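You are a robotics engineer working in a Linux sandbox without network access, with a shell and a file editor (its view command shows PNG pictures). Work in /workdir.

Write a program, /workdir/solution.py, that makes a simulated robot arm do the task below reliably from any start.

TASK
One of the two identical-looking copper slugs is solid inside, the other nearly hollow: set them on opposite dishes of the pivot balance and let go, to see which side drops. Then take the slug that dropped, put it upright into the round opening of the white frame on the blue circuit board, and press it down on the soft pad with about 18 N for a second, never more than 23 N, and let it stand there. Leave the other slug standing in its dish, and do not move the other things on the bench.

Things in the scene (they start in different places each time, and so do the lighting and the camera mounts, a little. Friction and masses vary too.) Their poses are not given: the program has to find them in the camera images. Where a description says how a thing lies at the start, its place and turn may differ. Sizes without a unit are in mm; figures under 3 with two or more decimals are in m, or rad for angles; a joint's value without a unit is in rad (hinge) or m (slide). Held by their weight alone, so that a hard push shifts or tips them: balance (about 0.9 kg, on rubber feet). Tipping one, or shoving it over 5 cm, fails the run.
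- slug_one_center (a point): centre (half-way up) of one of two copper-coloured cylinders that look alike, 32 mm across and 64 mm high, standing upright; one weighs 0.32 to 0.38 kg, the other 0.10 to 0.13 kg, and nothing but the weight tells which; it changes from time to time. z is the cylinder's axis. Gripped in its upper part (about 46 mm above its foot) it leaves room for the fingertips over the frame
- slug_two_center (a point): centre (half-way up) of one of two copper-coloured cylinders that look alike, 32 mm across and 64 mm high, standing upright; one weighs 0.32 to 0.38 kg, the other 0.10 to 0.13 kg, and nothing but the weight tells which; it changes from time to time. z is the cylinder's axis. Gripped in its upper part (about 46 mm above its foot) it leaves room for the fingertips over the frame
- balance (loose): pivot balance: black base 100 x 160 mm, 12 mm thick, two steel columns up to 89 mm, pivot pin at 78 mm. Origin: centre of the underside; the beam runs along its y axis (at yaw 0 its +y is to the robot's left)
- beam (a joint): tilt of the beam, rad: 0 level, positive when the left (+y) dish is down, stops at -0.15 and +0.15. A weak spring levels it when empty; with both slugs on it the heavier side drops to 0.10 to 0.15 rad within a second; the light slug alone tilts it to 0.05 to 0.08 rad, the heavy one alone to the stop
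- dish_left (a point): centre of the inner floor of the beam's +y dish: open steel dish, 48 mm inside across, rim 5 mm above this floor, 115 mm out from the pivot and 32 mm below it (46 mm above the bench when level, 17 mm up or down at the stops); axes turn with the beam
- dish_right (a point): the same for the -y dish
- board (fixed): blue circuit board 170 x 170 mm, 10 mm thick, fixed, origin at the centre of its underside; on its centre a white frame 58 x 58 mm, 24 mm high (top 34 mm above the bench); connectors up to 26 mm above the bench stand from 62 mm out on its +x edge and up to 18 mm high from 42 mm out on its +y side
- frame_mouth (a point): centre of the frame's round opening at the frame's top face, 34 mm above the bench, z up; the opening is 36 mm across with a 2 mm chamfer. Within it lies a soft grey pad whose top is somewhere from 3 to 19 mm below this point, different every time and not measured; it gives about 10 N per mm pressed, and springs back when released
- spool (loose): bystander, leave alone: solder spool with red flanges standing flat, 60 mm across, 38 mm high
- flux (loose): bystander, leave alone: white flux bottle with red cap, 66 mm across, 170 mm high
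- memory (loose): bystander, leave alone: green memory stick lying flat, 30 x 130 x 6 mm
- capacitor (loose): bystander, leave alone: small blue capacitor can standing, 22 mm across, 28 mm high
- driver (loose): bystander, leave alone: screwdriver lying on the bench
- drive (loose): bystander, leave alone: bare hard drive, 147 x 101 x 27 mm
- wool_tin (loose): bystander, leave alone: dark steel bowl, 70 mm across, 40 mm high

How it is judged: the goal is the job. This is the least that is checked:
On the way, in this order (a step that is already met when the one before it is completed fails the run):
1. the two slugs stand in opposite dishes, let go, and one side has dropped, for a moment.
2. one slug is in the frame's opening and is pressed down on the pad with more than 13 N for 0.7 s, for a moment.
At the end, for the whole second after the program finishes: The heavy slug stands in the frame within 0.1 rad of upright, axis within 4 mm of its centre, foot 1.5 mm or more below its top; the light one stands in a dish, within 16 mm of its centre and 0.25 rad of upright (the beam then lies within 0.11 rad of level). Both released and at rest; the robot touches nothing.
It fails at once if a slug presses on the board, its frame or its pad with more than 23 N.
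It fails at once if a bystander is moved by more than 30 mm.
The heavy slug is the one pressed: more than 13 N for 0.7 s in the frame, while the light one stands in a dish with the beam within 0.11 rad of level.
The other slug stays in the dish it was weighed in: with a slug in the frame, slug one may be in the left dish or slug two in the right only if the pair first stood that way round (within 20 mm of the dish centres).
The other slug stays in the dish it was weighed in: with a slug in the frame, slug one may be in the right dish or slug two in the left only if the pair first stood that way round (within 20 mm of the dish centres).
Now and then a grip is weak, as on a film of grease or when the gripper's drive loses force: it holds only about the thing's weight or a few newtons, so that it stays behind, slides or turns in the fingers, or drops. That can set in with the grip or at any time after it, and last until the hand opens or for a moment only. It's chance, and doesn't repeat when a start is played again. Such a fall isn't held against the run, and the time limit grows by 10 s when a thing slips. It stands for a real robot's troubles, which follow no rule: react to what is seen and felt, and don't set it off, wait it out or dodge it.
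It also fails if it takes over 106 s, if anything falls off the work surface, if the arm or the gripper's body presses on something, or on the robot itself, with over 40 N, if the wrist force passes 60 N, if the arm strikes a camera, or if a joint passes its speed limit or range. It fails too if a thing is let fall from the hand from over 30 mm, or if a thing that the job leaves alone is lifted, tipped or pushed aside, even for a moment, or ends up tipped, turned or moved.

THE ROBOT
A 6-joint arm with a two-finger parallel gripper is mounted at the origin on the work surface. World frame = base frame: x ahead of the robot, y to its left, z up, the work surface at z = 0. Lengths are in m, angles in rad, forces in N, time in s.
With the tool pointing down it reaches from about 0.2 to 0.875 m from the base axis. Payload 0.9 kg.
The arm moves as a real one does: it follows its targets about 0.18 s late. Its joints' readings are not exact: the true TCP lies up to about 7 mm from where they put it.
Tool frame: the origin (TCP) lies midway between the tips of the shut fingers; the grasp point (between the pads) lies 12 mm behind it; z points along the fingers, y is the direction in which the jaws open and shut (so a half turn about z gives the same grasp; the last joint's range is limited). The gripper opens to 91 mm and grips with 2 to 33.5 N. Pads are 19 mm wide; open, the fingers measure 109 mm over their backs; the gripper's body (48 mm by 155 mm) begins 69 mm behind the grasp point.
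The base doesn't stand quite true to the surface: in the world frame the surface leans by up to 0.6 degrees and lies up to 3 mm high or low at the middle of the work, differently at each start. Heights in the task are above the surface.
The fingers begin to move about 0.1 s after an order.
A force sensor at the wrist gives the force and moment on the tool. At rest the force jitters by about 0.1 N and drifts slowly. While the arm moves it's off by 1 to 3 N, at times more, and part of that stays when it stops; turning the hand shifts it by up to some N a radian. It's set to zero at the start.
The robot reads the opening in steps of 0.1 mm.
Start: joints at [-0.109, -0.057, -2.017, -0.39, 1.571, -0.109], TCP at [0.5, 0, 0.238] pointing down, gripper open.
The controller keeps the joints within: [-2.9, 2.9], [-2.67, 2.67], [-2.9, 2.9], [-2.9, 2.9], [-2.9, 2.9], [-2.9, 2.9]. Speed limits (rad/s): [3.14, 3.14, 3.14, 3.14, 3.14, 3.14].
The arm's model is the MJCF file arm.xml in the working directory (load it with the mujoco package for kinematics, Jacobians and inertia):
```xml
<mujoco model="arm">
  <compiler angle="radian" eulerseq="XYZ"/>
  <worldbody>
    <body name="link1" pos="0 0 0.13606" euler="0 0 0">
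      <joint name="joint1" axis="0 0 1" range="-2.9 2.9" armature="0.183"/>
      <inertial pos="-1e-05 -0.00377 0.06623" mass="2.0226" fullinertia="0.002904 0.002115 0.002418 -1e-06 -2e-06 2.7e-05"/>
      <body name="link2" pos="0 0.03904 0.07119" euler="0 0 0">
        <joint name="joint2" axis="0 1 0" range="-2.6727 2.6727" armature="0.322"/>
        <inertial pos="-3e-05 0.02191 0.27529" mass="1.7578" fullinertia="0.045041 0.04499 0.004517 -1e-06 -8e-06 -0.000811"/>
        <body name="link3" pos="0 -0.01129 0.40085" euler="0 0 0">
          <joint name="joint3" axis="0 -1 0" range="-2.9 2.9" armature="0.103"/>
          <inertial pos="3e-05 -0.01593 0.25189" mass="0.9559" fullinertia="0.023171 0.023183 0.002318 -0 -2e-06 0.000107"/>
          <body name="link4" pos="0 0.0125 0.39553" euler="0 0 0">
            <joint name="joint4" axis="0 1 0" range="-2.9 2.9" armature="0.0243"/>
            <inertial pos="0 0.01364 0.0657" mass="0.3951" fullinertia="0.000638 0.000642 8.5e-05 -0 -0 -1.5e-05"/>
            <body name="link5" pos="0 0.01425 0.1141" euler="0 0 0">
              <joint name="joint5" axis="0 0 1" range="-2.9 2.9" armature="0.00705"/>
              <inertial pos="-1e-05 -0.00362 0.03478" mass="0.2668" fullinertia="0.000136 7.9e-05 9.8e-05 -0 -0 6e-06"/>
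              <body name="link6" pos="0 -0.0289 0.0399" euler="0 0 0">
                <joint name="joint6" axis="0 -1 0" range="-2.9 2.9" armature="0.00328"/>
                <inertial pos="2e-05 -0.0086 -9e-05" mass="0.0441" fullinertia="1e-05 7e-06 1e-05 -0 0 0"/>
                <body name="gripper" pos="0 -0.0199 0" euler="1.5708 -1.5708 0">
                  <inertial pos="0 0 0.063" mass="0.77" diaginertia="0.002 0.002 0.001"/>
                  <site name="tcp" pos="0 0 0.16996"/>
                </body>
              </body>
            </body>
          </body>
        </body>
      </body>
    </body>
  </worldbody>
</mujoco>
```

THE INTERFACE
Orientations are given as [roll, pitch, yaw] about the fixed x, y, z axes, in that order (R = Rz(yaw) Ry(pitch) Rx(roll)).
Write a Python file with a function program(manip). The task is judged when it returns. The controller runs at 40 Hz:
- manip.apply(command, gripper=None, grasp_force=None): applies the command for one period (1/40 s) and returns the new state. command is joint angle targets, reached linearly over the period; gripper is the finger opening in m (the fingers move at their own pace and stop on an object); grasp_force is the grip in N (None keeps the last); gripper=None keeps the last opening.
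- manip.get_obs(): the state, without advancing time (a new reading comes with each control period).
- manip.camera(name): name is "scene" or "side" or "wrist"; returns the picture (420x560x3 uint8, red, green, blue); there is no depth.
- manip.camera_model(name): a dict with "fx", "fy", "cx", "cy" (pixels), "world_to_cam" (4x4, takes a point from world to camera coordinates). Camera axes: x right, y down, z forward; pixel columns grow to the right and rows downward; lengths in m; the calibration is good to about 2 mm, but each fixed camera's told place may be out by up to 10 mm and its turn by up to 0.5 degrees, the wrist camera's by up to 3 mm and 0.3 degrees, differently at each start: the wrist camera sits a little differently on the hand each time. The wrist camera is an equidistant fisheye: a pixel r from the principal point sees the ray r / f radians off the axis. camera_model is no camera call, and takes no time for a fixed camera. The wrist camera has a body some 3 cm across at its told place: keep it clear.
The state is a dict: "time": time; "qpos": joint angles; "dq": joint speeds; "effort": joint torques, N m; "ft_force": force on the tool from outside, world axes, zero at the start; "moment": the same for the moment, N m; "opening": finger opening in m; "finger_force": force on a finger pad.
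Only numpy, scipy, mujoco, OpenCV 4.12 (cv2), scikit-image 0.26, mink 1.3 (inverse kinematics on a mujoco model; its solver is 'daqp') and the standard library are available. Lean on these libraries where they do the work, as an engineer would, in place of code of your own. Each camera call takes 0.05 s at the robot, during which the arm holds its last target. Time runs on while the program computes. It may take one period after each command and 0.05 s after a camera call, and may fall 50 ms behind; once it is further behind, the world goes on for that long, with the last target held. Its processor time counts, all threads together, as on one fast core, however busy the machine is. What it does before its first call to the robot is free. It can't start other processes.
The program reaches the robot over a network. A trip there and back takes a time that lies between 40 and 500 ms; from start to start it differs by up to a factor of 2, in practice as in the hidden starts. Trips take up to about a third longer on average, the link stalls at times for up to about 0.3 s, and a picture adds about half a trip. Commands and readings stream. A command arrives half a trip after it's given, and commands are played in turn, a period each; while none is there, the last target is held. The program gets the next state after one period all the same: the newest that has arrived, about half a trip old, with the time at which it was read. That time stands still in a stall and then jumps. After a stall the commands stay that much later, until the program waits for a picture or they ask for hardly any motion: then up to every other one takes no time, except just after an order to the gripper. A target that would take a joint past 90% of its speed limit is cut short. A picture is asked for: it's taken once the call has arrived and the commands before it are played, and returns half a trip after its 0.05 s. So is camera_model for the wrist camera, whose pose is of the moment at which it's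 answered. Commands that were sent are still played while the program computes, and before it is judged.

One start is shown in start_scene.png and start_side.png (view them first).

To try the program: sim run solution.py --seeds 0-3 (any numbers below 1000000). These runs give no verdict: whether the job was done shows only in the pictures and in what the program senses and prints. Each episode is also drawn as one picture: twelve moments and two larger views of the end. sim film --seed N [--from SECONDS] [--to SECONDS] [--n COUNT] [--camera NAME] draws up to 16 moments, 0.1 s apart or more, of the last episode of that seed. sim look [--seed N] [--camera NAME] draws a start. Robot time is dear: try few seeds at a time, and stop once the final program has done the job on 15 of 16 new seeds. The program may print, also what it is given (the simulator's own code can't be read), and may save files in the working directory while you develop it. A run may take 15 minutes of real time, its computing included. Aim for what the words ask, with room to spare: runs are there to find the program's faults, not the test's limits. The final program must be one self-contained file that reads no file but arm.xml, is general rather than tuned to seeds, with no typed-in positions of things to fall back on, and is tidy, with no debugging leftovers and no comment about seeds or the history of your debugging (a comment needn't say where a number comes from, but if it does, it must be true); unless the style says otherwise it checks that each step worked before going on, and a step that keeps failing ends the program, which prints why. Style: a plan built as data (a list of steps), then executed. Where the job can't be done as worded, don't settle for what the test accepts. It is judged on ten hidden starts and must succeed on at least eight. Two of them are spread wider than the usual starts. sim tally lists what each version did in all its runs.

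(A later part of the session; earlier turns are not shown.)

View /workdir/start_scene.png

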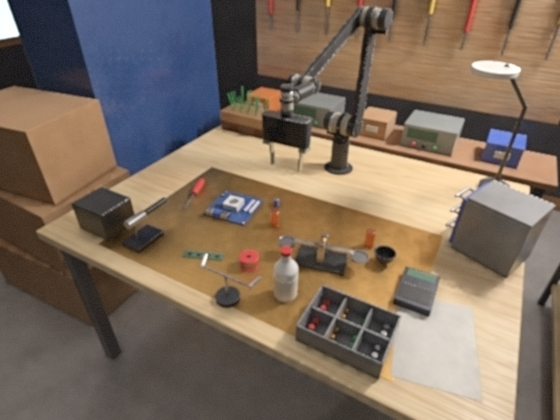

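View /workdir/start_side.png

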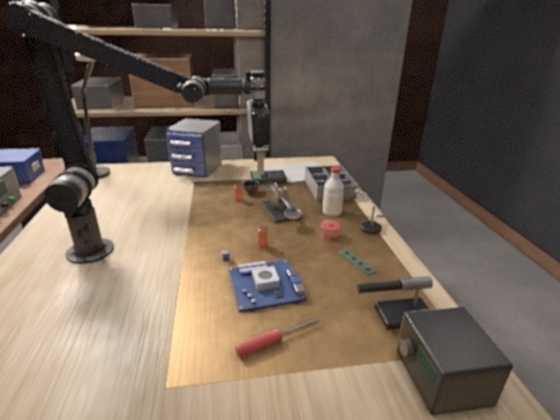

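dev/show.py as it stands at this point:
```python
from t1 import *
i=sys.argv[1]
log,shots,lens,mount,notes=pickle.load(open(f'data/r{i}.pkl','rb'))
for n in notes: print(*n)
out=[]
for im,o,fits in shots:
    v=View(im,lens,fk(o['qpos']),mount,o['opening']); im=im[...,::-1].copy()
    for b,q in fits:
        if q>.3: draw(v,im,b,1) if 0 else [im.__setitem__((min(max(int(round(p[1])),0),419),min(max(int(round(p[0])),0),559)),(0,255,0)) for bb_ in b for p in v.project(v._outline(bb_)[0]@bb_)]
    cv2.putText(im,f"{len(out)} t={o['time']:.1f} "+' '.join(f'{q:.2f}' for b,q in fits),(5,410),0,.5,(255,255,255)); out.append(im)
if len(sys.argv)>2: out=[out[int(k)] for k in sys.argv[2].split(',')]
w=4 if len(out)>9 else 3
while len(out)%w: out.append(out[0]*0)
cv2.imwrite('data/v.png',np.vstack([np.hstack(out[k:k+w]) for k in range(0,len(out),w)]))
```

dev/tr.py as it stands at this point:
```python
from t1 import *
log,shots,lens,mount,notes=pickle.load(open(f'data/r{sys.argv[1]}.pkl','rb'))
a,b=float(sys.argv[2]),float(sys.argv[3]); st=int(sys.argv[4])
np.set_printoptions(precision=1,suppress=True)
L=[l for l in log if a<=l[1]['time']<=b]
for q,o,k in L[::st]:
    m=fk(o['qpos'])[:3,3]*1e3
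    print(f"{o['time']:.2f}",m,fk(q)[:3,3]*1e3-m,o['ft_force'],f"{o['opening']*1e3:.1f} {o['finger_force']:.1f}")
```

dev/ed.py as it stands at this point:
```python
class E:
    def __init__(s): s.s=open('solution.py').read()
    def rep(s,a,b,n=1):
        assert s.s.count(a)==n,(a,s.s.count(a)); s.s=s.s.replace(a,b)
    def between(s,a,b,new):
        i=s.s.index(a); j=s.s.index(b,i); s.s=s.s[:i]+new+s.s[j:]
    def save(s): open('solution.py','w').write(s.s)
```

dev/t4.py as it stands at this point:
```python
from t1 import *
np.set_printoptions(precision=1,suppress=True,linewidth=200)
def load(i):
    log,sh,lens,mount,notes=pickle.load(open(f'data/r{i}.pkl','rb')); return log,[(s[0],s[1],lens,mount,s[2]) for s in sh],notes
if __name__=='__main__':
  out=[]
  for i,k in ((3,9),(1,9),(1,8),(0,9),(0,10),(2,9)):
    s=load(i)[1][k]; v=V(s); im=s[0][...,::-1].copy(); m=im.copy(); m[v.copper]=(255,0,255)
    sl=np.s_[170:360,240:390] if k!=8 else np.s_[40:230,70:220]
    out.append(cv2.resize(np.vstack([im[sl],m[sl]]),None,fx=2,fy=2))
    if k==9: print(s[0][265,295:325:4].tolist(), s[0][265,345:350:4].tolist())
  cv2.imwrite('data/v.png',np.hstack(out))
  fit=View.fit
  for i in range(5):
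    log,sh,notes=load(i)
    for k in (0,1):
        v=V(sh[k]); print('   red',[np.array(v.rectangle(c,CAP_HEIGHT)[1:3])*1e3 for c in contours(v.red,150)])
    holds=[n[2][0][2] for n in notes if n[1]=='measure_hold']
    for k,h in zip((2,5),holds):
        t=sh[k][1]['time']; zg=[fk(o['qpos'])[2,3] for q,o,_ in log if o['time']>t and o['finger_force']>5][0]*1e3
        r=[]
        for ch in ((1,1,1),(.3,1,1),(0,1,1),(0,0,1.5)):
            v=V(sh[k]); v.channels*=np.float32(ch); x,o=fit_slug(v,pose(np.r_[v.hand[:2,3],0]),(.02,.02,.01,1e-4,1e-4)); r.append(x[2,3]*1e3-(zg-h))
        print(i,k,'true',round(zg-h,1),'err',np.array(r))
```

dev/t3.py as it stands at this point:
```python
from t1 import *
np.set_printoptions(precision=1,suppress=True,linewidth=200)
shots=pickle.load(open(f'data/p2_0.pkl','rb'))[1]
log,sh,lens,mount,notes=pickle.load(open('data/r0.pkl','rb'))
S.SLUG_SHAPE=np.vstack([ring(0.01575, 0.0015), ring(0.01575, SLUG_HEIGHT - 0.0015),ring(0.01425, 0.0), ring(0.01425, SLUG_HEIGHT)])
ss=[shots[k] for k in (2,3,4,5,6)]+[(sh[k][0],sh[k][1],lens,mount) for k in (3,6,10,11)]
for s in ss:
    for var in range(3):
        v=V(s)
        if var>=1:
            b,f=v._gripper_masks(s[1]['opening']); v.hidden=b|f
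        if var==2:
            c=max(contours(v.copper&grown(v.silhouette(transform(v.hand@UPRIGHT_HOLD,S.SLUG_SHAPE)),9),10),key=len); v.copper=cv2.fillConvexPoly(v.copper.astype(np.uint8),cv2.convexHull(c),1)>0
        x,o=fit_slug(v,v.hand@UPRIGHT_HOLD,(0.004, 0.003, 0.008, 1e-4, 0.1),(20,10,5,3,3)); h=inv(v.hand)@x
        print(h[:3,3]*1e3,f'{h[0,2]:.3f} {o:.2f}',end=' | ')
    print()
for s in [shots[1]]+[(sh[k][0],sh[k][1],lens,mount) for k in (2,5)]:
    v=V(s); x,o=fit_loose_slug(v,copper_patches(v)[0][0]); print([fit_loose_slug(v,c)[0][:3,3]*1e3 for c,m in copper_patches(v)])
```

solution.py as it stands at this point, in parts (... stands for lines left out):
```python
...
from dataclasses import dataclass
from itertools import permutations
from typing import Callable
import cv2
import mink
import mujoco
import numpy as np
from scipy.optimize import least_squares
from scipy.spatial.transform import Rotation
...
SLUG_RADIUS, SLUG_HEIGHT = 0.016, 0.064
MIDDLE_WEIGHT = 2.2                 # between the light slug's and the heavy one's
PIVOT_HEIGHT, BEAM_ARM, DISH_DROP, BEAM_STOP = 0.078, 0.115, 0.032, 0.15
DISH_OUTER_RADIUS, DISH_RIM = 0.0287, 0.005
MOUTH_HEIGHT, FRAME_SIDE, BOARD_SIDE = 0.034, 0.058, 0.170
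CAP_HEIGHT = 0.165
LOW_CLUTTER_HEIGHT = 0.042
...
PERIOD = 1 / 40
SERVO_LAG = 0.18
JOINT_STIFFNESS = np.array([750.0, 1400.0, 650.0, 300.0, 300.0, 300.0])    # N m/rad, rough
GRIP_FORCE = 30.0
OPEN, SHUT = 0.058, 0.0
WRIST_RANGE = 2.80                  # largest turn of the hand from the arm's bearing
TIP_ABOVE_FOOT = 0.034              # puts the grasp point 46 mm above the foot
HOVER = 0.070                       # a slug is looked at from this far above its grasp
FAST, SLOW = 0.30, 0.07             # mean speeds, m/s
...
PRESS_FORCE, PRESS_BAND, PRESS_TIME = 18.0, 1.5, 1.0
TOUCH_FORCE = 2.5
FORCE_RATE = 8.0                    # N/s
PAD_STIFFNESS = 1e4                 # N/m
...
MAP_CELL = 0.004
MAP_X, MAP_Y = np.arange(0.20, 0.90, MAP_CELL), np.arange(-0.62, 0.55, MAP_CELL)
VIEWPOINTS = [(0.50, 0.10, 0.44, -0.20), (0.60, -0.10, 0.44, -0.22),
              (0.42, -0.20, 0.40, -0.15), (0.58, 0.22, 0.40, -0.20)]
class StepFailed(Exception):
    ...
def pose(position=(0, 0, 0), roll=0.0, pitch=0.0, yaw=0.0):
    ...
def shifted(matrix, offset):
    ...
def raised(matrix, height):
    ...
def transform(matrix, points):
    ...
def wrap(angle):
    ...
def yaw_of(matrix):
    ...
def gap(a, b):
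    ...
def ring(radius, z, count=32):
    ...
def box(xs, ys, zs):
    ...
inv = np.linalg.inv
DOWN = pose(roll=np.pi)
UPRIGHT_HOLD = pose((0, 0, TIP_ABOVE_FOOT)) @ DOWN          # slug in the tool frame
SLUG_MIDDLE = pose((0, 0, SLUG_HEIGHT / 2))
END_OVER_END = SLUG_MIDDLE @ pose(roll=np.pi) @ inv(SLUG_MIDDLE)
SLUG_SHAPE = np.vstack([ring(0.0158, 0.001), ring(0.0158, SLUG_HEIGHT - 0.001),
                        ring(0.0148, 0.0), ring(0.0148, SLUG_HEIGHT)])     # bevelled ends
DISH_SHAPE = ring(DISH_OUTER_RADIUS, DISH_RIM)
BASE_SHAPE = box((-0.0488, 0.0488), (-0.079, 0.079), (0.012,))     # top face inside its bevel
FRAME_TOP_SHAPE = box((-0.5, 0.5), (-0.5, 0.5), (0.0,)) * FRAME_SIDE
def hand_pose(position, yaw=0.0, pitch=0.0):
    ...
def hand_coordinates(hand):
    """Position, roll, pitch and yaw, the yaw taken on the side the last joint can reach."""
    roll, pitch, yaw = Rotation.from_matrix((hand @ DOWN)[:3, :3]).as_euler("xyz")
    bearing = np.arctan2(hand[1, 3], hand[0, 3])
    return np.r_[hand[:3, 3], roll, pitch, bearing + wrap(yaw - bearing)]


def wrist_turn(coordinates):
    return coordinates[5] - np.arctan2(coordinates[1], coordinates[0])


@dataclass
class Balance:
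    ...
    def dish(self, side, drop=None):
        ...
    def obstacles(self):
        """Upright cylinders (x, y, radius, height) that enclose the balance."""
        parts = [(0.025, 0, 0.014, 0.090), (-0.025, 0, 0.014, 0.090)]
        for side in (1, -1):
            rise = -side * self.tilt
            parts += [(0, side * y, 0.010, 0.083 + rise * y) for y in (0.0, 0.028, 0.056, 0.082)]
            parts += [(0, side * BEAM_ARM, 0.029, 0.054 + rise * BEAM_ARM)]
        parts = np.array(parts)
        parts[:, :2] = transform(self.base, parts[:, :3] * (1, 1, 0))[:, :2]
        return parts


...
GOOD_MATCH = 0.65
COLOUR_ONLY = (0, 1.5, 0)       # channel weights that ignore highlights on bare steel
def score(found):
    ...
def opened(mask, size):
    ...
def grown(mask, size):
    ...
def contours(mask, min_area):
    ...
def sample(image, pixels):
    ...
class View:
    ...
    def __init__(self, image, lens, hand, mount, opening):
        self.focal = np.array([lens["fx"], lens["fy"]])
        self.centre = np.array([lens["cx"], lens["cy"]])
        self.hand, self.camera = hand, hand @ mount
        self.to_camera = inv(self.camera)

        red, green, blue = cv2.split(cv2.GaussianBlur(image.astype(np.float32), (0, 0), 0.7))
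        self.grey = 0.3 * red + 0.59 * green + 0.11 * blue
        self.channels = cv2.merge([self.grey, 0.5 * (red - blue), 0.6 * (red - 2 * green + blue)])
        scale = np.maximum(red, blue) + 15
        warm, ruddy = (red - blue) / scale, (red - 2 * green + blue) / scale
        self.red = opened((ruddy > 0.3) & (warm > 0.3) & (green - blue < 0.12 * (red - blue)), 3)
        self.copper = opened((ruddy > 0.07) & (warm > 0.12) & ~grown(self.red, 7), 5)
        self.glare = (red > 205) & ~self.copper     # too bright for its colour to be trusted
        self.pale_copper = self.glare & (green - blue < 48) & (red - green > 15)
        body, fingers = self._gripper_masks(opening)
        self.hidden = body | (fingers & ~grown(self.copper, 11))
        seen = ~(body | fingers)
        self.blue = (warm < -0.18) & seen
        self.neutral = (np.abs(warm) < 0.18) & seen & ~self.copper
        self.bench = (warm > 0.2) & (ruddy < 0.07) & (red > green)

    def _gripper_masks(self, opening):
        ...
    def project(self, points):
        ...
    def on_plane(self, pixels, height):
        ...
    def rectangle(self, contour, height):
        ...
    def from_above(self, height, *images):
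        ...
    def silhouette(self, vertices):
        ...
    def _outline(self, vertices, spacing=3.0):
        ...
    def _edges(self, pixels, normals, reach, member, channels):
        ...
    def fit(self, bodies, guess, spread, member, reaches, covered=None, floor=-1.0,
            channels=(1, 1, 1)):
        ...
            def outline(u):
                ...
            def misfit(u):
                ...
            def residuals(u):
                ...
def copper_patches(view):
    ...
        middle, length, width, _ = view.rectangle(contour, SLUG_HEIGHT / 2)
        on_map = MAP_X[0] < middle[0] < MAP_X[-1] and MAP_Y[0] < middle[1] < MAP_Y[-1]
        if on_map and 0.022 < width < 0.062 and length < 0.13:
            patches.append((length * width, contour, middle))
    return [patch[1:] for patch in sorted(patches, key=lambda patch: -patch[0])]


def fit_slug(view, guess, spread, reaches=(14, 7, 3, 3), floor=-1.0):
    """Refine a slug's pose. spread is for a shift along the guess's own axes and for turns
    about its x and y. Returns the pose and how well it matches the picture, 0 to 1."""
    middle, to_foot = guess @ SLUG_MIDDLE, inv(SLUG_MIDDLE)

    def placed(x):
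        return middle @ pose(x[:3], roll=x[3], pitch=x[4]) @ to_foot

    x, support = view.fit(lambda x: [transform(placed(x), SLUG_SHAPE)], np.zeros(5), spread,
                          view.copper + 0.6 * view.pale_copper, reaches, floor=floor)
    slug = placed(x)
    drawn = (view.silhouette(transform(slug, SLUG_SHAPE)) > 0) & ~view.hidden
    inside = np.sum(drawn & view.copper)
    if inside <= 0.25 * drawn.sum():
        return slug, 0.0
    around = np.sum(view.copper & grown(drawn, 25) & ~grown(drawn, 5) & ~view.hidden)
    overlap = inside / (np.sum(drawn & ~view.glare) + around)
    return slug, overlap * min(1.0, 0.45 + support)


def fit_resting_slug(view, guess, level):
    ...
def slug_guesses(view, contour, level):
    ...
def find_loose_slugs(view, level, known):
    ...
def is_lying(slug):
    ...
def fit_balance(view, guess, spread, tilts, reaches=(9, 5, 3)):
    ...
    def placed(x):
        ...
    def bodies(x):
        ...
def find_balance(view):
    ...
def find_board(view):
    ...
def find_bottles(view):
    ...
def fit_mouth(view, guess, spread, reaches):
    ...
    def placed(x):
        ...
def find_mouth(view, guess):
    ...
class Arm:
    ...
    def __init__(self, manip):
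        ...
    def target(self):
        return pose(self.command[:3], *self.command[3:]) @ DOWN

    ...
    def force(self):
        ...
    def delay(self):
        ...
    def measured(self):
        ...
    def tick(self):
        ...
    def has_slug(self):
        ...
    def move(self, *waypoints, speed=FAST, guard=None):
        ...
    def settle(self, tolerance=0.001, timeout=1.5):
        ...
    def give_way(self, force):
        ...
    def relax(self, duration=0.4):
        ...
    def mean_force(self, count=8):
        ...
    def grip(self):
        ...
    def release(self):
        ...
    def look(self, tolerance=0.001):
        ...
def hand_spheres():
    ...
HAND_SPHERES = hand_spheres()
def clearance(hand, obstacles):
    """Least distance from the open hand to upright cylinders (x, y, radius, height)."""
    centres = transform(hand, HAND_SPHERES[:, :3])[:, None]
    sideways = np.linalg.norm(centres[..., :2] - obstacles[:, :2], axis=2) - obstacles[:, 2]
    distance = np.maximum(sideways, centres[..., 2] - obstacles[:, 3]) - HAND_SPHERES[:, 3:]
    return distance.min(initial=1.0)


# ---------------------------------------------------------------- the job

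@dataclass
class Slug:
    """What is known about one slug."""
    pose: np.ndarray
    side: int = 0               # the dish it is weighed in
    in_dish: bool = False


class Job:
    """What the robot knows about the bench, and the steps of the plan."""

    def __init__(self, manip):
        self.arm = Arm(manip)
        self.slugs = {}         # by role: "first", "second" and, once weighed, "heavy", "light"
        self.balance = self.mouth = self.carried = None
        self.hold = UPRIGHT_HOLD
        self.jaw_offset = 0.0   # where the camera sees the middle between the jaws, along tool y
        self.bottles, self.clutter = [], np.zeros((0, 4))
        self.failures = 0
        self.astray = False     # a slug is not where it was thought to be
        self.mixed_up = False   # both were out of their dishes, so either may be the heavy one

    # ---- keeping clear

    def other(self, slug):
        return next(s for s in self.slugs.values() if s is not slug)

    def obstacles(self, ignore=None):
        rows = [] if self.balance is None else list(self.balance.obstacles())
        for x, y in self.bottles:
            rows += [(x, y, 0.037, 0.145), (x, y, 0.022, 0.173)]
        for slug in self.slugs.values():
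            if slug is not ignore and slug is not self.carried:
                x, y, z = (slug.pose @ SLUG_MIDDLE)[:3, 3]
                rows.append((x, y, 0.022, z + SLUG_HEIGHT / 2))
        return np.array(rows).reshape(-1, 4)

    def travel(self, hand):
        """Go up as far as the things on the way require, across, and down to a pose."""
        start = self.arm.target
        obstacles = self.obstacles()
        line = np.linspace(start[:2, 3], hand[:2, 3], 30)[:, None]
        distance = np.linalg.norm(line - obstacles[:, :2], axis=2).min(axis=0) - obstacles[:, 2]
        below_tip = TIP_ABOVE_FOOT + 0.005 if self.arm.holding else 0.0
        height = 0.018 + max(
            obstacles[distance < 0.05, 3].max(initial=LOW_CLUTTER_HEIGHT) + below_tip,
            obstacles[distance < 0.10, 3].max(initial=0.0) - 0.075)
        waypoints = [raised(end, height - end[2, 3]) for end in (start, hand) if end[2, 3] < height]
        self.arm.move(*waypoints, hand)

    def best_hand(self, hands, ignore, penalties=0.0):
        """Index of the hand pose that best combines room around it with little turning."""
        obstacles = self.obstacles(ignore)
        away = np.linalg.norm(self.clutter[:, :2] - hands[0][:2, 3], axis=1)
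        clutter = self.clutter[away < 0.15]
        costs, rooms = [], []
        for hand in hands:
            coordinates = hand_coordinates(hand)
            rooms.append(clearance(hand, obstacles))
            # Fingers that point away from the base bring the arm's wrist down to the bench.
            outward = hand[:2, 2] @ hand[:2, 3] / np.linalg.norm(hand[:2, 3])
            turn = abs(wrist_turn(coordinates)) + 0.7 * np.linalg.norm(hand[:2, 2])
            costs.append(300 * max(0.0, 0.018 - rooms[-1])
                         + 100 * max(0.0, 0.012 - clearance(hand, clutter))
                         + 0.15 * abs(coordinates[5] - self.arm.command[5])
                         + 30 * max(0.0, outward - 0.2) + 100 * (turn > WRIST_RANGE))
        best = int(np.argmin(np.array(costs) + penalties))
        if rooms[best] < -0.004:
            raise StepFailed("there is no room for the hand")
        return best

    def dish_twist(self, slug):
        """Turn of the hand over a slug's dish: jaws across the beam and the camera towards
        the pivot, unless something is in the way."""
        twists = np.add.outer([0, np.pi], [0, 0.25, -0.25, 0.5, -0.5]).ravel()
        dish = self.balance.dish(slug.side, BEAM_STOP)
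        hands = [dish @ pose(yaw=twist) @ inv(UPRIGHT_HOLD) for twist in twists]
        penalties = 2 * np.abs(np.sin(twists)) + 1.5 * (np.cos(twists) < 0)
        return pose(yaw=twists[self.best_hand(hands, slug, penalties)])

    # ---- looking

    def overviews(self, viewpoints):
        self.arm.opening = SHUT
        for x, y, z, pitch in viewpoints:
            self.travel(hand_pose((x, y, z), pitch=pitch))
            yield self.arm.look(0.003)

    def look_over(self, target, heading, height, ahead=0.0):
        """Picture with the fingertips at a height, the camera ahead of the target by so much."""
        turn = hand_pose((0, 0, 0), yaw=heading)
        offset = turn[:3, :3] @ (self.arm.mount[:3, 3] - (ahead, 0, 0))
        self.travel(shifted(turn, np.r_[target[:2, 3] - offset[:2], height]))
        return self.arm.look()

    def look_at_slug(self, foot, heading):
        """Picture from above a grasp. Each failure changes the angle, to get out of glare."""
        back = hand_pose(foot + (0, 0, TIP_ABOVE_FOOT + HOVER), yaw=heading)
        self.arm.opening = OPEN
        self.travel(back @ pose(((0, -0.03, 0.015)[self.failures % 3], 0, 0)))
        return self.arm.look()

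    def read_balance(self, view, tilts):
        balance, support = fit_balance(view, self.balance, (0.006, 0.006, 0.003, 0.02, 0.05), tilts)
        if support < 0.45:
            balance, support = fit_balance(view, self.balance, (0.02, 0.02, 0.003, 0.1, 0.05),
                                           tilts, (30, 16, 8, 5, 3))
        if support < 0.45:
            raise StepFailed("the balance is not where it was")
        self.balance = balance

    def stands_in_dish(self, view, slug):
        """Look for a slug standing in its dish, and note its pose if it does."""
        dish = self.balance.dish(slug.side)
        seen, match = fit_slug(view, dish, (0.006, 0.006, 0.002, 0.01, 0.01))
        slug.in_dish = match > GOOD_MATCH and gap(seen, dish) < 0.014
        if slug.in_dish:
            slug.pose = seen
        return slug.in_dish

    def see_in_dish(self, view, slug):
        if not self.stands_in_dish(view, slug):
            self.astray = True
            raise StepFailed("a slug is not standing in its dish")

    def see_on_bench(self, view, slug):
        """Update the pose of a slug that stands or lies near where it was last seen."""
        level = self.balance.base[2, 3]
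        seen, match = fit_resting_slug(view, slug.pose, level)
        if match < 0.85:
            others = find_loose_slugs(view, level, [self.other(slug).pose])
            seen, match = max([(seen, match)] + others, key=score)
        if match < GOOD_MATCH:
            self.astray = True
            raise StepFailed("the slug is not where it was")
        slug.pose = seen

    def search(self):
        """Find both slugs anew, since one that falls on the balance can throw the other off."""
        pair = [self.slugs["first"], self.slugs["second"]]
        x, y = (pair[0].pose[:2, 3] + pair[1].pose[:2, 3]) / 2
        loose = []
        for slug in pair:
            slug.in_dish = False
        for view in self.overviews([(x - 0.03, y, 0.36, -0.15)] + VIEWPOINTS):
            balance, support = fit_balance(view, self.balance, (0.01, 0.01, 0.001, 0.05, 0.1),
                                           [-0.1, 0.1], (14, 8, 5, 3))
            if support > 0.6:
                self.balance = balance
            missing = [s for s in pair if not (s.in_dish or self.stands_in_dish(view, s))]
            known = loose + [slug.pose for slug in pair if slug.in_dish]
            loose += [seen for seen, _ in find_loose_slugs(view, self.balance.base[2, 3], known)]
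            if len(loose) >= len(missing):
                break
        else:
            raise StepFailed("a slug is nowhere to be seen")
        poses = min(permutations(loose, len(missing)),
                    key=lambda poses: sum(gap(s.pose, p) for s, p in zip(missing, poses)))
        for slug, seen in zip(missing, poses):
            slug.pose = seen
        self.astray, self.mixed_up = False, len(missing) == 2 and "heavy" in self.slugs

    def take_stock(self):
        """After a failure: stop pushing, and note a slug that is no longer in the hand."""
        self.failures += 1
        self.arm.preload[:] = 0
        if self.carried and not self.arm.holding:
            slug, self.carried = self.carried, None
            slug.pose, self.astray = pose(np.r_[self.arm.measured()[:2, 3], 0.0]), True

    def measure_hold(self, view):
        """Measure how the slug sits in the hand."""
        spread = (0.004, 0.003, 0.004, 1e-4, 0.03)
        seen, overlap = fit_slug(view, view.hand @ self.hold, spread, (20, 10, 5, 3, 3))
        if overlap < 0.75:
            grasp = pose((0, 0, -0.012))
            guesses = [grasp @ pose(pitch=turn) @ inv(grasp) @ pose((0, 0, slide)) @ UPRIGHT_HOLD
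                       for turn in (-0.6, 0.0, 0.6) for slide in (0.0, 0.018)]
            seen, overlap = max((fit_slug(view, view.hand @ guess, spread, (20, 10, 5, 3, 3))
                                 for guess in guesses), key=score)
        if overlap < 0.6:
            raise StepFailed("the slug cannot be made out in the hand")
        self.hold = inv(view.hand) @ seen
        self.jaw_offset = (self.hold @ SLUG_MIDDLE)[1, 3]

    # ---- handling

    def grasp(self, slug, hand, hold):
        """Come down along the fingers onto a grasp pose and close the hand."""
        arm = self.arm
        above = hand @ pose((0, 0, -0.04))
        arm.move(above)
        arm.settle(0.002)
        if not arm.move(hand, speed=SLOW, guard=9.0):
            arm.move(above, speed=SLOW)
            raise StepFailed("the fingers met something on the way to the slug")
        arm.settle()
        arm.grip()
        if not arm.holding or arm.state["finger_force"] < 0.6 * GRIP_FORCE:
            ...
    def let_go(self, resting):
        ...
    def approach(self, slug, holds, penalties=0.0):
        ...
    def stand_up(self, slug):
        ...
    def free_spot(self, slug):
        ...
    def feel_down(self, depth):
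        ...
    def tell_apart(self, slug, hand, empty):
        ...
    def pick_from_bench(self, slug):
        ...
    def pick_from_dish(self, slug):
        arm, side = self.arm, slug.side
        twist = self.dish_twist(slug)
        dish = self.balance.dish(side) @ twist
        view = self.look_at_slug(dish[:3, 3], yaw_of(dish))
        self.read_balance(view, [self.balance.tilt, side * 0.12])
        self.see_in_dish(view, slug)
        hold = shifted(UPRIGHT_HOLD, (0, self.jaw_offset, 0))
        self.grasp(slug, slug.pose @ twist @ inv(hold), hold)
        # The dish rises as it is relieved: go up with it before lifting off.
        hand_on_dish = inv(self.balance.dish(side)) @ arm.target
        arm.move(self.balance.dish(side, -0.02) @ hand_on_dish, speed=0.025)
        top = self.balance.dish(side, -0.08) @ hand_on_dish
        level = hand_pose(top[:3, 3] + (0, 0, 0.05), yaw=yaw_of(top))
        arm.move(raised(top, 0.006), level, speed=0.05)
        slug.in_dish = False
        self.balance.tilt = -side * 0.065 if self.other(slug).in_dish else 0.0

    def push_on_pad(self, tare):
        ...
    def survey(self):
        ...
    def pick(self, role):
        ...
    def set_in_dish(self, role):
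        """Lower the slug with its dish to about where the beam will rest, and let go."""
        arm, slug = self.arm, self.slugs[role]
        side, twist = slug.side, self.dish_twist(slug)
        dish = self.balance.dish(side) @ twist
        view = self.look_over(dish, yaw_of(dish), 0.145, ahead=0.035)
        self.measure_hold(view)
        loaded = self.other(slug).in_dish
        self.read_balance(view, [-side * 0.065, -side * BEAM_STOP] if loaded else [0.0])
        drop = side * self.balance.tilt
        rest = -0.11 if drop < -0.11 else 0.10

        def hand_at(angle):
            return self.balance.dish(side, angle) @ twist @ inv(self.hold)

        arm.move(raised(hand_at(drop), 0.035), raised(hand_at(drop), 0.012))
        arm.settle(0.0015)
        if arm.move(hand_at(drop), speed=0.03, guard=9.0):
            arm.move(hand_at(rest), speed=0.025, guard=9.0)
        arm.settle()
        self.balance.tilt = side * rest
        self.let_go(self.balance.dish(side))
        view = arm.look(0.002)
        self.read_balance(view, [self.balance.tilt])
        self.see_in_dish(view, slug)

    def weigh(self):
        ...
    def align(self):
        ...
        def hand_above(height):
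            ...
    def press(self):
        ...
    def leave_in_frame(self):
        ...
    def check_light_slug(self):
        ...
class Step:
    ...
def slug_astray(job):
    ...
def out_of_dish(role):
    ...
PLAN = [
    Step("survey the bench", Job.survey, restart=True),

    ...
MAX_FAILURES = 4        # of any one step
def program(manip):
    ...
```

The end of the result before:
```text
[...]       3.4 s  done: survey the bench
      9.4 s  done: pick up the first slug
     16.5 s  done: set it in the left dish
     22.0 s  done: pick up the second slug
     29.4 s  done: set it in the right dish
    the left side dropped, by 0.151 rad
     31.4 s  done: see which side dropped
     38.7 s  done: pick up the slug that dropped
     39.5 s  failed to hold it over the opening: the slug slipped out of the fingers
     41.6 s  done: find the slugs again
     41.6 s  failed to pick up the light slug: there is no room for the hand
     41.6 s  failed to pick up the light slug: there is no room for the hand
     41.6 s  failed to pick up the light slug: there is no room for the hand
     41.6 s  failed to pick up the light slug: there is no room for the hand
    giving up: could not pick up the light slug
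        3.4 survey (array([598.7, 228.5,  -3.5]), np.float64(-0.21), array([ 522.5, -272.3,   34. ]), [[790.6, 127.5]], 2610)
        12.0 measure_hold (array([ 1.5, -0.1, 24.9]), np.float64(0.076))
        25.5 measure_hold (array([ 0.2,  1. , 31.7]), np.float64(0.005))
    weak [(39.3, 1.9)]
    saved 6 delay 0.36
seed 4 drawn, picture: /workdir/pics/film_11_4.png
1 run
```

```bash
cd /workdir; python dev/show.py 6 2,3,10 >/dev/null; python dev/tr.py 6 8.2 10 4
```

View /workdir/data/v.png

```text
8.20 [412.5 209.1  30.5] [-0.1  0.  -0.1] [ 0.7  0.4 -0.3] 47.7 0.0
8.30 [412.4 209.6  30.5] [ 0.  -0.5 -0.1] [1.3 0.6 0.6] 33.3 0.5
8.40 [412.3 209.8  30.5] [ 0.1 -0.7 -0.1] [ 0.9  0.9 -0.1] 32.1 30.0
8.50 [412.3 209.8  30.5] [ 0.1 -0.7  0.1] [ 1.   0.9 -0.2] 32.1 30.0
8.59 [412.3 209.8  30.5] [ 0.1 -0.7  4.7] [ 1.   0.8 -0.2] 32.1 30.0
8.68 [412.3 209.8  30.5] [ 0.1 -0.7 17.1] [ 1.   0.9 -0.1] 32.1 30.0
8.79 [412.3 209.8  30.5] [ 0.1 -0.7 34.9] [1.5 1.  0.2] 32.1 30.0
8.89 [410.3 208.7  31.1] [ 2.1  0.4 52.1] [ 0.1  0.3 -4.5] 32.1 30.0
9.00 [409.3 207.5  39. ] [ 3.2  1.7 56.5] [ 0.3  0.1 -4.8] 32.1 30.0
9.10 [409.7 206.9  52.8] [ 2.7  2.3 47.4] [ 0.6 -0.  -3.2] 32.1 30.0
9.20 [410.4 206.9  69.1] [ 2.   2.2 31.4] [-0.   0.5 -2.9] 32.1 30.0
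9.30 [410.8 207.3  83.1] [ 1.6  1.9 17.3] [ 0.6  0.2 -2.9] 32.1 30.0
9.40 [410.6 208.   91.9] [1.8 1.2 8.6] [-0.   0.4 -3.1] 32.1 30.0
9.49 [410.6 208.9  95.9] [1.8 0.2 6.7] [ 0.4  0.2 -3.1] 32.1 30.0
9.58 [411.  209.1  97.9] [ 1.4  0.1 19.6] [ 0.4 -0.1 -3.3] 32.1 30.0
9.70 [411.7 208.6  99.1] [ 0.8  0.6 35.9] [ 0.4  0.  -3.6] 32.1 30.0
9.80 [411.6 208.1 101.3] [ 1.4  1.6 38.9] [ 0.6 -0.5 -4.3] 32.1 30.0
9.90 [411.8 208.1 110.6] [ 4.6  4.5 29.7] [-0.8 -0.  -4. ] 32.1 30.0
10.00 [413.  208.2 124.7] [11.  10.7 15.7] [-0.1 -0.3 -2.8] 32.1 30.0
```

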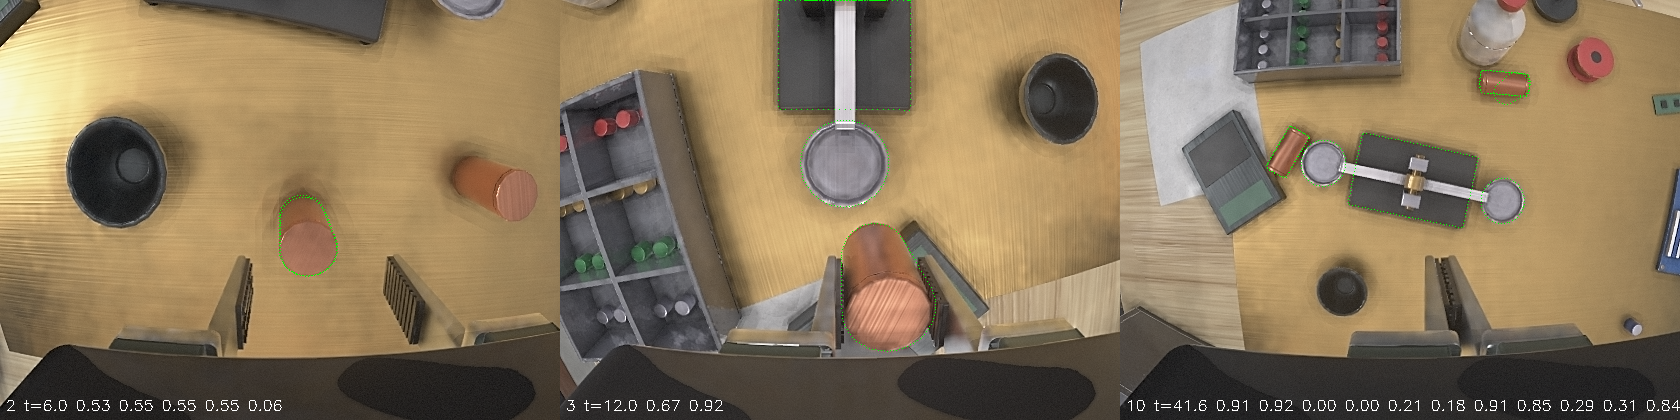

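```bash
cd /workdir; python - <<'EOF'
import sys; sys.path.insert(0,'dev')
from ed import E
e=E()
e.rep("        body, fingers = self._gripper_masks(opening)\n        self.hidden = body | (fingers & ~grown(self.copper, 11))\n        seen = ~(body | fingers)\n","        body, self.fingers = self._gripper_masks(opening)\n        self.hidden = body | (self.fingers & ~grown(self.copper, 11))\n        seen = ~(body | self.fingers)\n")
e.rep("def fit_slug(view, guess, spread, reaches=(14, 7, 3, 3), floor=-1.0):","def fit_slug(view, guess, spread, reaches=(14, 7, 3, 3), covered=None, floor=-1.0):")
e.rep("reaches, floor=floor)","reaches, covered, floor)")
e.save()
EOF
cat > dev/t6.py <<'EOF'
from t4 import *
np.set_printoptions(precision=1,suppress=True,linewidth=220)
R=[]
for i in range(7):
    log,sh,notes=load(i)
    for k,s in enumerate(sh):
        if s[1]['finger_force']<5: continue
        v=V(s); g=v.hand@UPRIGHT_HOLD; sp=(0.004, 0.003, 0.004, 1e-4, 0.03); sp2=(0.004, 0.003, 0.002, 1e-4, 0.012)
        a=fit_slug(v,g,sp,(20,10,5,3,3))
        b=fit_slug(v,g,sp,(20,10,5,3),v.fingers)
        c=fit_slug(v,b[0],sp,(2,2))
        d=fit_slug(v,g,sp2,(12,6,3,2),v.fingers)
        f=fit_slug(v,d[0],sp2,(2,2))
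        print(i,k,end=': '); r=[]
        for x,o in (a,b,c,d,f):
            h=inv(v.hand)@x; print(h[:3,3]*1e3,f'{h[0,2]:.3f} {o:.2f}',end=' | '); r.append(h[0,2])
        print(); R.append(r)
print(np.mean(R,0)*1e3,np.std(R,0)*1e3)
EOF
python dev/t6.py
```

```text
0 3: [-0.1 -1.  29.6] 0.013 0.96 | [-0.4 -1.1 31.5] -0.010 0.96 | [-0.1 -1.  29.9] 0.010 0.96 | [-0.4 -1.1 31.3] -0.008 0.96 | [-0.1 -1.  29.9] 0.009 0.96 | 
0 6: [ 0.6 -1.4 29.7] 0.024 0.94 | [-0.2 -0.9 33.3] -0.013 0.94 | [ 0.5 -1.2 30.6] 0.013 0.94 | [-0.1 -0.9 33.2] -0.011 0.94 | [ 0.5 -1.2 30.6] 0.012 0.94 | 
0 10: [ 0.2 -1.7 30.3] 0.053 0.88 | [-1.  -1.  35.1] 0.010 0.89 | [ 0.1 -1.7 30.9] 0.047 0.88 | [-0.9 -1.  34.9] 0.010 0.89 | [ 0.1 -1.6 31.3] 0.043 0.88 | 
0 11: [-0.2 -1.2 34.1] 0.011 0.91 | [-1.1 -1.  37.6] -0.024 0.90 | [-0.4 -1.  34.9] 0.002 0.91 | [-0.6 -1.1 35.8] -0.006 0.91 | [-0.4 -1.  34.9] 0.002 0.91 | 
1 3: [ 2.7  0.8 25.3] 0.019 0.93 | [ 1.6  1.  29.9] -0.025 0.93 | [ 2.1  0.9 27.8] -0.004 0.93 | [ 1.8  0.8 28.9] -0.014 0.93 | [ 2.4  0.9 26.6] 0.007 0.93 | 
1 6: [ 2.2  1.3 27.8] -0.012 0.91 | [ 2.1  0.9 27.7] -0.008 0.91 | [ 2.3  1.1 27.4] -0.006 0.90 | [ 2.   0.9 28. ] -0.010 0.91 | [ 2.2  1.2 27.7] -0.009 0.91 | 
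2 3: [ 0.8  0.5 28.9] 0.044 0.92 | [-0.2  0.7 33.3] 0.001 0.91 | [-0.7  1.  35.4] -0.020 0.91 | [-0.2  0.7 33.2] 0.001 0.91 | [-0.6  1.  34.9] -0.014 0.91 | 
2 6: [ 1.   0.6 27.3] 0.044 0.92 | [-0.1  0.7 31.7] 0.002 0.91 | [ 0.6  0.6 28.9] 0.029 0.92 | [-0.1  0.7 31.9] 0.000 0.91 | [ 0.1  0.7 31. ] 0.008 0.91 | 
2 10: [ 0.6  0.8 29.6] 0.021 0.92 | [-0.1  1.2 32.7] -0.011 0.92 | [ 0.3  0.9 31. ] 0.006 0.92 | [-0.1  1.1 32.3] -0.007 0.92 | [ 0.2  1.  31.2] 0.004 0.92 | 
2 11: [ 1.6  0.8 28.2] 0.021 0.95 | [ 0.9  0.9 31.4] -0.011 0.94 | [ 0.5  1.  32.7] -0.024 0.94 | [ 0.9  0.8 31.2] -0.008 0.94 | [ 0.6  1.  32.4] -0.020 0.94 | 
3 3: [ 0.6  1.1 30.3] 0.011 0.93 | [ 0.5  0.9 30.7] 0.007 0.92 | [ 0.6  1.1 30.6] 0.008 0.93 | [ 0.4  1.  31.2] 0.001 0.92 | [ 0.5  1.2 30.9] 0.006 0.93 | 
3 6: [ 0.2  1.5 30.6] 0.005 0.93 | [-0.1  1.4 31.8] -0.006 0.93 | [ 0.2  1.5 30.7] 0.003 0.93 | [-0.   1.4 31.6] -0.003 0.93 | [ 0.3  1.5 30.6] 0.005 0.93 | 
3 12: [ 1.5  1.2 29.3] 0.007 0.91 | [ 0.9  1.5 32. ] -0.022 0.91 | [ 1.5  1.2 29.2] 0.008 0.91 | [ 1.1  1.4 31.2] -0.013 0.91 | [ 1.6  1.2 29.2] 0.005 0.91 | 
3 13: [ 2.1  1.3 29.1] -0.003 0.94 | [ 1.7  1.2 30.7] -0.018 0.94 | [ 2.2  1.2 29. ] -0.001 0.94 | [ 1.8  1.2 30.4] -0.014 0.94 | [ 2.2  1.2 29. ] -0.002 0.94 | 
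4 3: [ 2.8  1.9 25.5] 0.000 0.91 | [ 2.8  1.4 25.3] 0.004 0.91 | [ 2.8  1.9 25.5] 0.001 0.91 | [ 2.5  1.6 26.5] -0.008 0.91 | [ 2.7  1.9 25.8] -0.001 0.92 | 
4 6: [ 1.   2.1 30.5] 0.002 0.90 | [ 0.8  1.6 31.2] -0.005 0.89 | [ 0.3  2.3 33.8] -0.032 0.90 | [ 0.8  1.6 31.3] -0.006 0.89 | [ 0.3  2.3 33.5] -0.028 0.90 | 
4 10: [ 2.6  1.5 29.3] 0.017 0.86 | [ 1.9  1.9 32.2] -0.010 0.87 | [ 2.5  1.4 29.7] 0.015 0.86 | [ 1.9  1.9 32.1] -0.009 0.87 | [ 2.5  1.4 29.8] 0.013 0.86 | 
4 11: [ 3.2  1.6 29.7] -0.002 0.92 | [ 2.8  1.5 31.6] -0.021 0.92 | [ 3.2  1.5 29.8] -0.001 0.92 | [ 3.   1.5 30.6] -0.011 0.92 | [ 3.2  1.5 29.6] -0.000 0.92 | 
5 3: [ 1.5  0.7 34.3] -0.009 0.91 | [ 0.9  0.8 36.9] -0.034 0.90 | [ 0.8  0.9 37.1] -0.036 0.90 | [ 1.4  0.6 34.6] -0.011 0.90 | [ 1.3  0.7 35.2] -0.018 0.90 | 
5 6: [ 0.1  0.9 32.1] -0.002 0.89 | [-0.3  1.1 33.7] -0.017 0.89 | [-0.1  1.1 33.1] -0.012 0.89 | [-0.1  1.  33. ] -0.011 0.89 | [-0.1  1.  32.9] -0.010 0.89 | 
5 12: [ 1.9  0.5 27.9] 0.046 0.89 | [ 0.4  1.1 33.7] -0.006 0.89 | [ 1.   0.7 31.1] 0.020 0.89 | [ 0.5  1.  33.4] -0.003 0.89 | [ 0.6  1.  32.9] 0.001 0.89 | 
5 13: [ 2.1  0.8 29.1] 0.028 0.93 | [ 0.8  0.9 34.1] -0.018 0.93 | [ 1.2  0.9 32.6] -0.003 0.94 | [ 0.9  0.9 33.8] -0.015 0.93 | [ 1.2  1.  32.9] -0.006 0.94 | 
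6 3: [ 1.5 -0.1 24.9] 0.076 0.91 | [-1.3  0.9 35.9] -0.024 0.90 | [-1.1  0.8 35.1] -0.019 0.90 | [-1.   0.8 34.6] -0.011 0.91 | [-1.   0.8 34.5] -0.012 0.90 | 
6 6: [ 0.1  1.  32. ] 0.002 0.89 | [ 0.2  0.8 31.8] 0.003 0.89 | [-0.1  1.1 32.8] -0.007 0.89 | [ 0.1  0.8 32.1] 0.000 0.89 | [-0.   1.  32.7] -0.005 0.89 | 
[ 17.3 -10.6  -0.2  -7.   -0.4] [21.4 11.3 18.2  6.  13.7]
```

```bash
cd /workdir; python - <<'EOF'
import sys; sys.path.insert(0,'dev')
from ed import E
e=E()
e.between("    def measure_hold(","    # ---- handling",'''    def measure_hold(self, view):
        """Measure how the slug sits in the hand. Its depth and lean are hard to tell apart
        in a picture, so they are kept close to the known ones unless it has clearly moved."""
        def fitted(hold, depth=0.006, lean=0.06):
            return fit_slug(view, view.hand @ hold, (0.004, 0.003, depth, 1e-4, lean),
                            (20, 10, 5, 3, 2), view.fingers)

        seen, match = fitted(self.hold)
        if match < 0.8:
            grasp = pose((0, 0, -0.012))
            holds = [grasp @ pose(pitch=turn) @ inv(grasp) @ pose((0, 0, slide)) @ UPRIGHT_HOLD
                     for turn in (-0.6, 0.0, 0.6) for slide in (0.0, 0.018)]
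            seen, match = max([(seen, match)] + [fitted(hold) for hold in holds], key=score)
        if match < 0.55:
            raise StepFailed("the slug cannot be made out in the hand")
        change = inv(view.hand @ self.hold) @ seen
        if abs(change[2, 3]) < 0.008 and abs(change[0, 2]) < 0.07:
            seen, _ = fitted(self.hold, 0.002, 0.012)
        else:
            print("the slug has shifted in the fingers")
        self.hold = inv(view.hand) @ seen
        self.jaw_offset = (self.hold @ SLUG_MIDDLE)[1, 3]

''')
e.between("    def travel(self, hand):","    def best_hand",'''    def safe_height(self, corners):
        """Height of the fingertips that clears all that stands along a polyline."""
        obstacles = self.obstacles()
        offsets = polyline(corners)[:, None] - obstacles[:, :2]
        distance = np.linalg.norm(offsets, axis=2).min(axis=0) - obstacles[:, 2]
        # (half-width, depth below the fingertips) of the fingers, the gripper's body, a slug
        parts = [(0.05, 0.0), (0.10, -0.075)]
        if self.arm.holding:
            parts.append((0.022, max(self.hold[2, 3], TIP_ABOVE_FOOT)))
        return 0.018 + max(obstacles[distance < width, 3].max(initial=LOW_CLUTTER_HEIGHT) + depth
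                           for width, depth in parts)

    def route(self, start, end):
        """Corners of a path on the bench; a slug is carried around the balance, not over it."""
        if not self.arm.holding:
            return [start, end]
        beam = self.balance.obstacles()[:, :2]

        def cost(corners):
            points = polyline(corners)
            steps = np.linalg.norm(np.diff(points, axis=0), axis=1)
            over = np.linalg.norm(points[1:, None] - beam, axis=2).min(axis=1) < 0.06
            return steps @ (1 + 6 * over) + 4 * self.safe_height(corners) + 0.03 * len(corners)

        detours = [[]]
        for across in (-0.085, 0.085):
            left, right = transform(self.balance.base, box((across,), (0.14, -0.14), (0,)))[:, :2]
            detours += [[left], [right], [left, right], [right, left]]
        return min(([start, *detour, end] for detour in detours), key=cost)

    def travel(self, hand):
        """Go up as far as the things on the way require, across, and down to a pose."""
        start, end = self.arm.command, hand_coordinates(hand)
        corners = np.array(self.route(start[:2], end[:2]))
        height = self.safe_height(corners)
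        along = np.r_[0, np.cumsum(np.linalg.norm(np.diff(corners, axis=0), axis=1) + 1e-6)]
        points = start + np.outer(along / along[-1], end - start)
        points[:, :2], points[:, 2] = corners, np.maximum(points[:, 2], height)
        first, last = int(start[2] > height - 0.003), len(points) - int(end[2] > height - 0.003)
        self.arm.move(*map(hand_from, points[first:last]), hand)

''')
e.rep("def wrist_turn(",'''def hand_from(coordinates):
    return pose(coordinates[:3], *coordinates[3:]) @ DOWN


def wrist_turn(''')
e.rep("        return pose(self.command[:3], *self.command[3:]) @ DOWN\n","        return hand_from(self.command)\n")
e.rep("def ring(",'''def polyline(corners):
    return np.vstack([np.linspace(a, b, 40) for a, b in zip(corners, corners[1:])])


def ring(''')
e.rep("parts += [(0, side * y, 0.010, 0.083 + rise * y) for y in (0.0, 0.028, 0.056, 0.082)]","parts += [(0, side * y, 0.008, 0.083 + rise * y) for y in np.arange(0, 0.081, 0.016)]")
e.rep("self.look_over(dish, yaw_of(dish), 0.145, ahead=0.035)","self.look_over(dish, yaw_of(dish), 0.130, ahead=0.015)")
e.rep("arm.move(raised(hand_at(drop), 0.035), raised(hand_at(drop), 0.012))","arm.move(raised(hand_at(drop), 0.018))")
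e.rep('''        level = hand_pose(top[:3, 3] + (0, 0, 0.05), yaw=yaw_of(top))
        arm.move(raised(top, 0.006), level, speed=0.05)
        slug.in_dish = False
''','''        arm.move(raised(top, 0.022), speed=0.05)
        slug.in_dish = False
''')
e.save()
EOF
python dev/mk.py;  sim run dev/run.py --seeds 6-11 | grep -v "done:"
```

```text
seed 6: ran (64.16 s, 0.56 s of it while the program computed)
  peaks (forces smoothed over 0.04 s; joint_speed as a share of its limit): {'wrist_N': 14.21, 'joint_speed': 0.71}
  printed:
    the right side dropped, by 0.154 rad
     37.4 s  failed to pick up the slug that dropped: the slug slipped out of the fingers
    pressed with 18.1 N
        3.4 survey (array([649.3, 116.1,   1.8]), np.float64(-0.07), array([ 525.8, -210.7,   34. ]), [[773.3, 157.3]], 2735)
        11.2 measure_hold (array([-0.6,  0.8, 32.9]), np.float64(0.015))
        24.6 measure_hold (array([ 0.6,  1.5, 37.7]), np.float64(0.008))
        48.4 measure_hold (array([-1.9,  1.7, 33.6]), np.float64(0.019))
        50.2 measure_hold (array([-1.1,  1.5, 32.4]), np.float64(0.021))
        60.8 leave_in_frame [ 0.4 -0.2 -8.9]
    weak [(36.0, 12.6)]
    saved 11 delay 0.36
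seed 7: ran (70.23 s, 1.14 s of it while the program computed)
  peaks (forces smoothed over 0.04 s; joint_speed as a share of its limit): {'wrist_N': 14.15, 'joint_speed': 0.69}
  printed:
     21.9 s  failed to pick up the second slug: the slug is not where it was
    the left side dropped, by 0.154 rad
    the slug has shifted in the fingers
    pressed with 17.8 N
        7.1 survey (array([6.650e+02, 1.016e+02, 5.000e-01]), np.float64(-0.15), array([ 494.5, -234.1,   34. ]), [[797.7, 145.0], [799.9, 143.4]], 2455)
        15.0 measure_hold (array([-1.2, -0.1, 34.6]), np.float64(0.007))
        39.0 measure_hold (array([-1.1, -0.5, 34.4]), np.float64(0.015))
        55.3 measure_hold (array([ 1.4,  0.5, 30.6]), np.float64(-0.018))
        56.8 measure_hold (array([ 4.1, -1. , 21.9]), np.float64(0.054))
        66.5 leave_in_frame [ 0.9 -0.1 -2.8]
    weak []
    saved 10 delay 0.36
seed 8: ran (57.7 s, 0.61 s of it while the program computed)
  peaks (forces smoothed over 0.04 s; joint_speed as a share of its limit): {'wrist_N': 14.14, 'joint_speed': 0.71}
  printed:
    the right side dropped, by 0.140 rad
    pressed with 17.9 N
        3.3 survey (array([502.1, 162.8,  -1. ]), np.float64(0.13), array([ 579.6, -329.4,   34. ]), [[780.1, 166.7]], 2732)
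        11.6 measure_hold (array([-1.6, -0. , 36.3]), np.float64(-0.005))
        24.3 measure_hold (array([-1.4, -0.1, 35.7]), np.float64(-0.004))
        39.0 measure_hold (array([ 0.5,  0. , 33.7]), np.float64(0.001))
        40.7 measure_hold (array([ 1. , -0.3, 33.5]), np.float64(-0.007))
        54.0 leave_in_frame [  0.1  -0.1 -21. ]
    weak [(9.3, 22.5)]
    saved 9 delay 0.32
seed 9: ran (27.18 s, 0.35 s of it while the program computed)
  peaks (forces smoothed over 0.04 s; joint_speed as a share of its limit): {'wrist_N': 1.56, 'joint_speed': 0.37}
  printed:
      6.6 s  failed to survey the bench: the slugs, the balance and the board were not all found
     12.9 s  failed to survey the bench: the slugs, the balance and the board were not all found
     19.2 s  failed to survey the bench: the slugs, the balance and the board were not all found
     25.8 s  failed to survey the bench: the slugs, the balance and the board were not all found
    giving up: could not survey the bench
    weak []
    saved 7 delay 0.31
seed 10: ran (17.42 s, 0.29 s of it while the program computed)
  peaks (forces smoothed over 0.04 s; joint_speed as a share of its limit): {'wrist_N': 4.64, 'joint_speed': 0.3}
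  printed:
      8.8 s  failed to pick up the first slug: the slug slipped out of the fingers
     15.9 s  failed to set it in the left dish: there is no room for the hand
     15.9 s  failed to set it in the left dish: there is no room for the hand
     15.9 s  failed to set it in the left dish: there is no room for the hand
     16.0 s  failed to set it in the left dish: there is no room for the hand
    giving up: could not set it in the left dish
        3.3 survey (array([678.2,  28.3,  -5.2]), np.float64(-0.18), array([ 587.5, -262.5,   34. ]), [[792.5, 129.4]], 2656)
    weak [(8.2, 7.1)]
    saved 8 delay 0.35
seed 11: ran (53.52 s, 0.52 s of it while the program computed)
  peaks (forces smoothed over 0.04 s; joint_speed as a share of its limit): {'wrist_N': 15.71, 'joint_speed': 0.7}
  printed:
    the right side dropped, by 0.129 rad
    pressed with 18.5 N
        3.2 survey (array([572.5,  80.8,  -5.8]), np.float64(-0.25), array([ 459.9, -206.3,   34. ]), [[770.3, 140.4]], 2836)
        11.4 measure_hold (array([-1.2,  1.5, 35.6]), np.float64(-0.003))
        24.1 measure_hold (array([-0.5,  1.6, 34. ]), np.float64(-0.001))
        39.1 measure_hold (array([-1.7,  2.2, 36.6]), np.float64(0.011))
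        40.9 measure_hold (array([-0.8,  1.6, 34.6]), np.float64(0.021))
        50.4 leave_in_frame [ 0.1  0.  -5.4]
    weak []
    saved 12 delay 0.34
seed 6 drawn, picture: /workdir/pics/film_17_6.png
seed 7 drawn, picture: /workdir/pics/film_17_7.png
seed 8 drawn, picture: /workdir/pics/film_17_8.png
seed 9 drawn, picture: /workdir/pics/film_17_9.png
seed 10 drawn, picture: /workdir/pics/film_17_10.png
seed 11 drawn, picture: /workdir/pics/film_17_11.png
6 run
```

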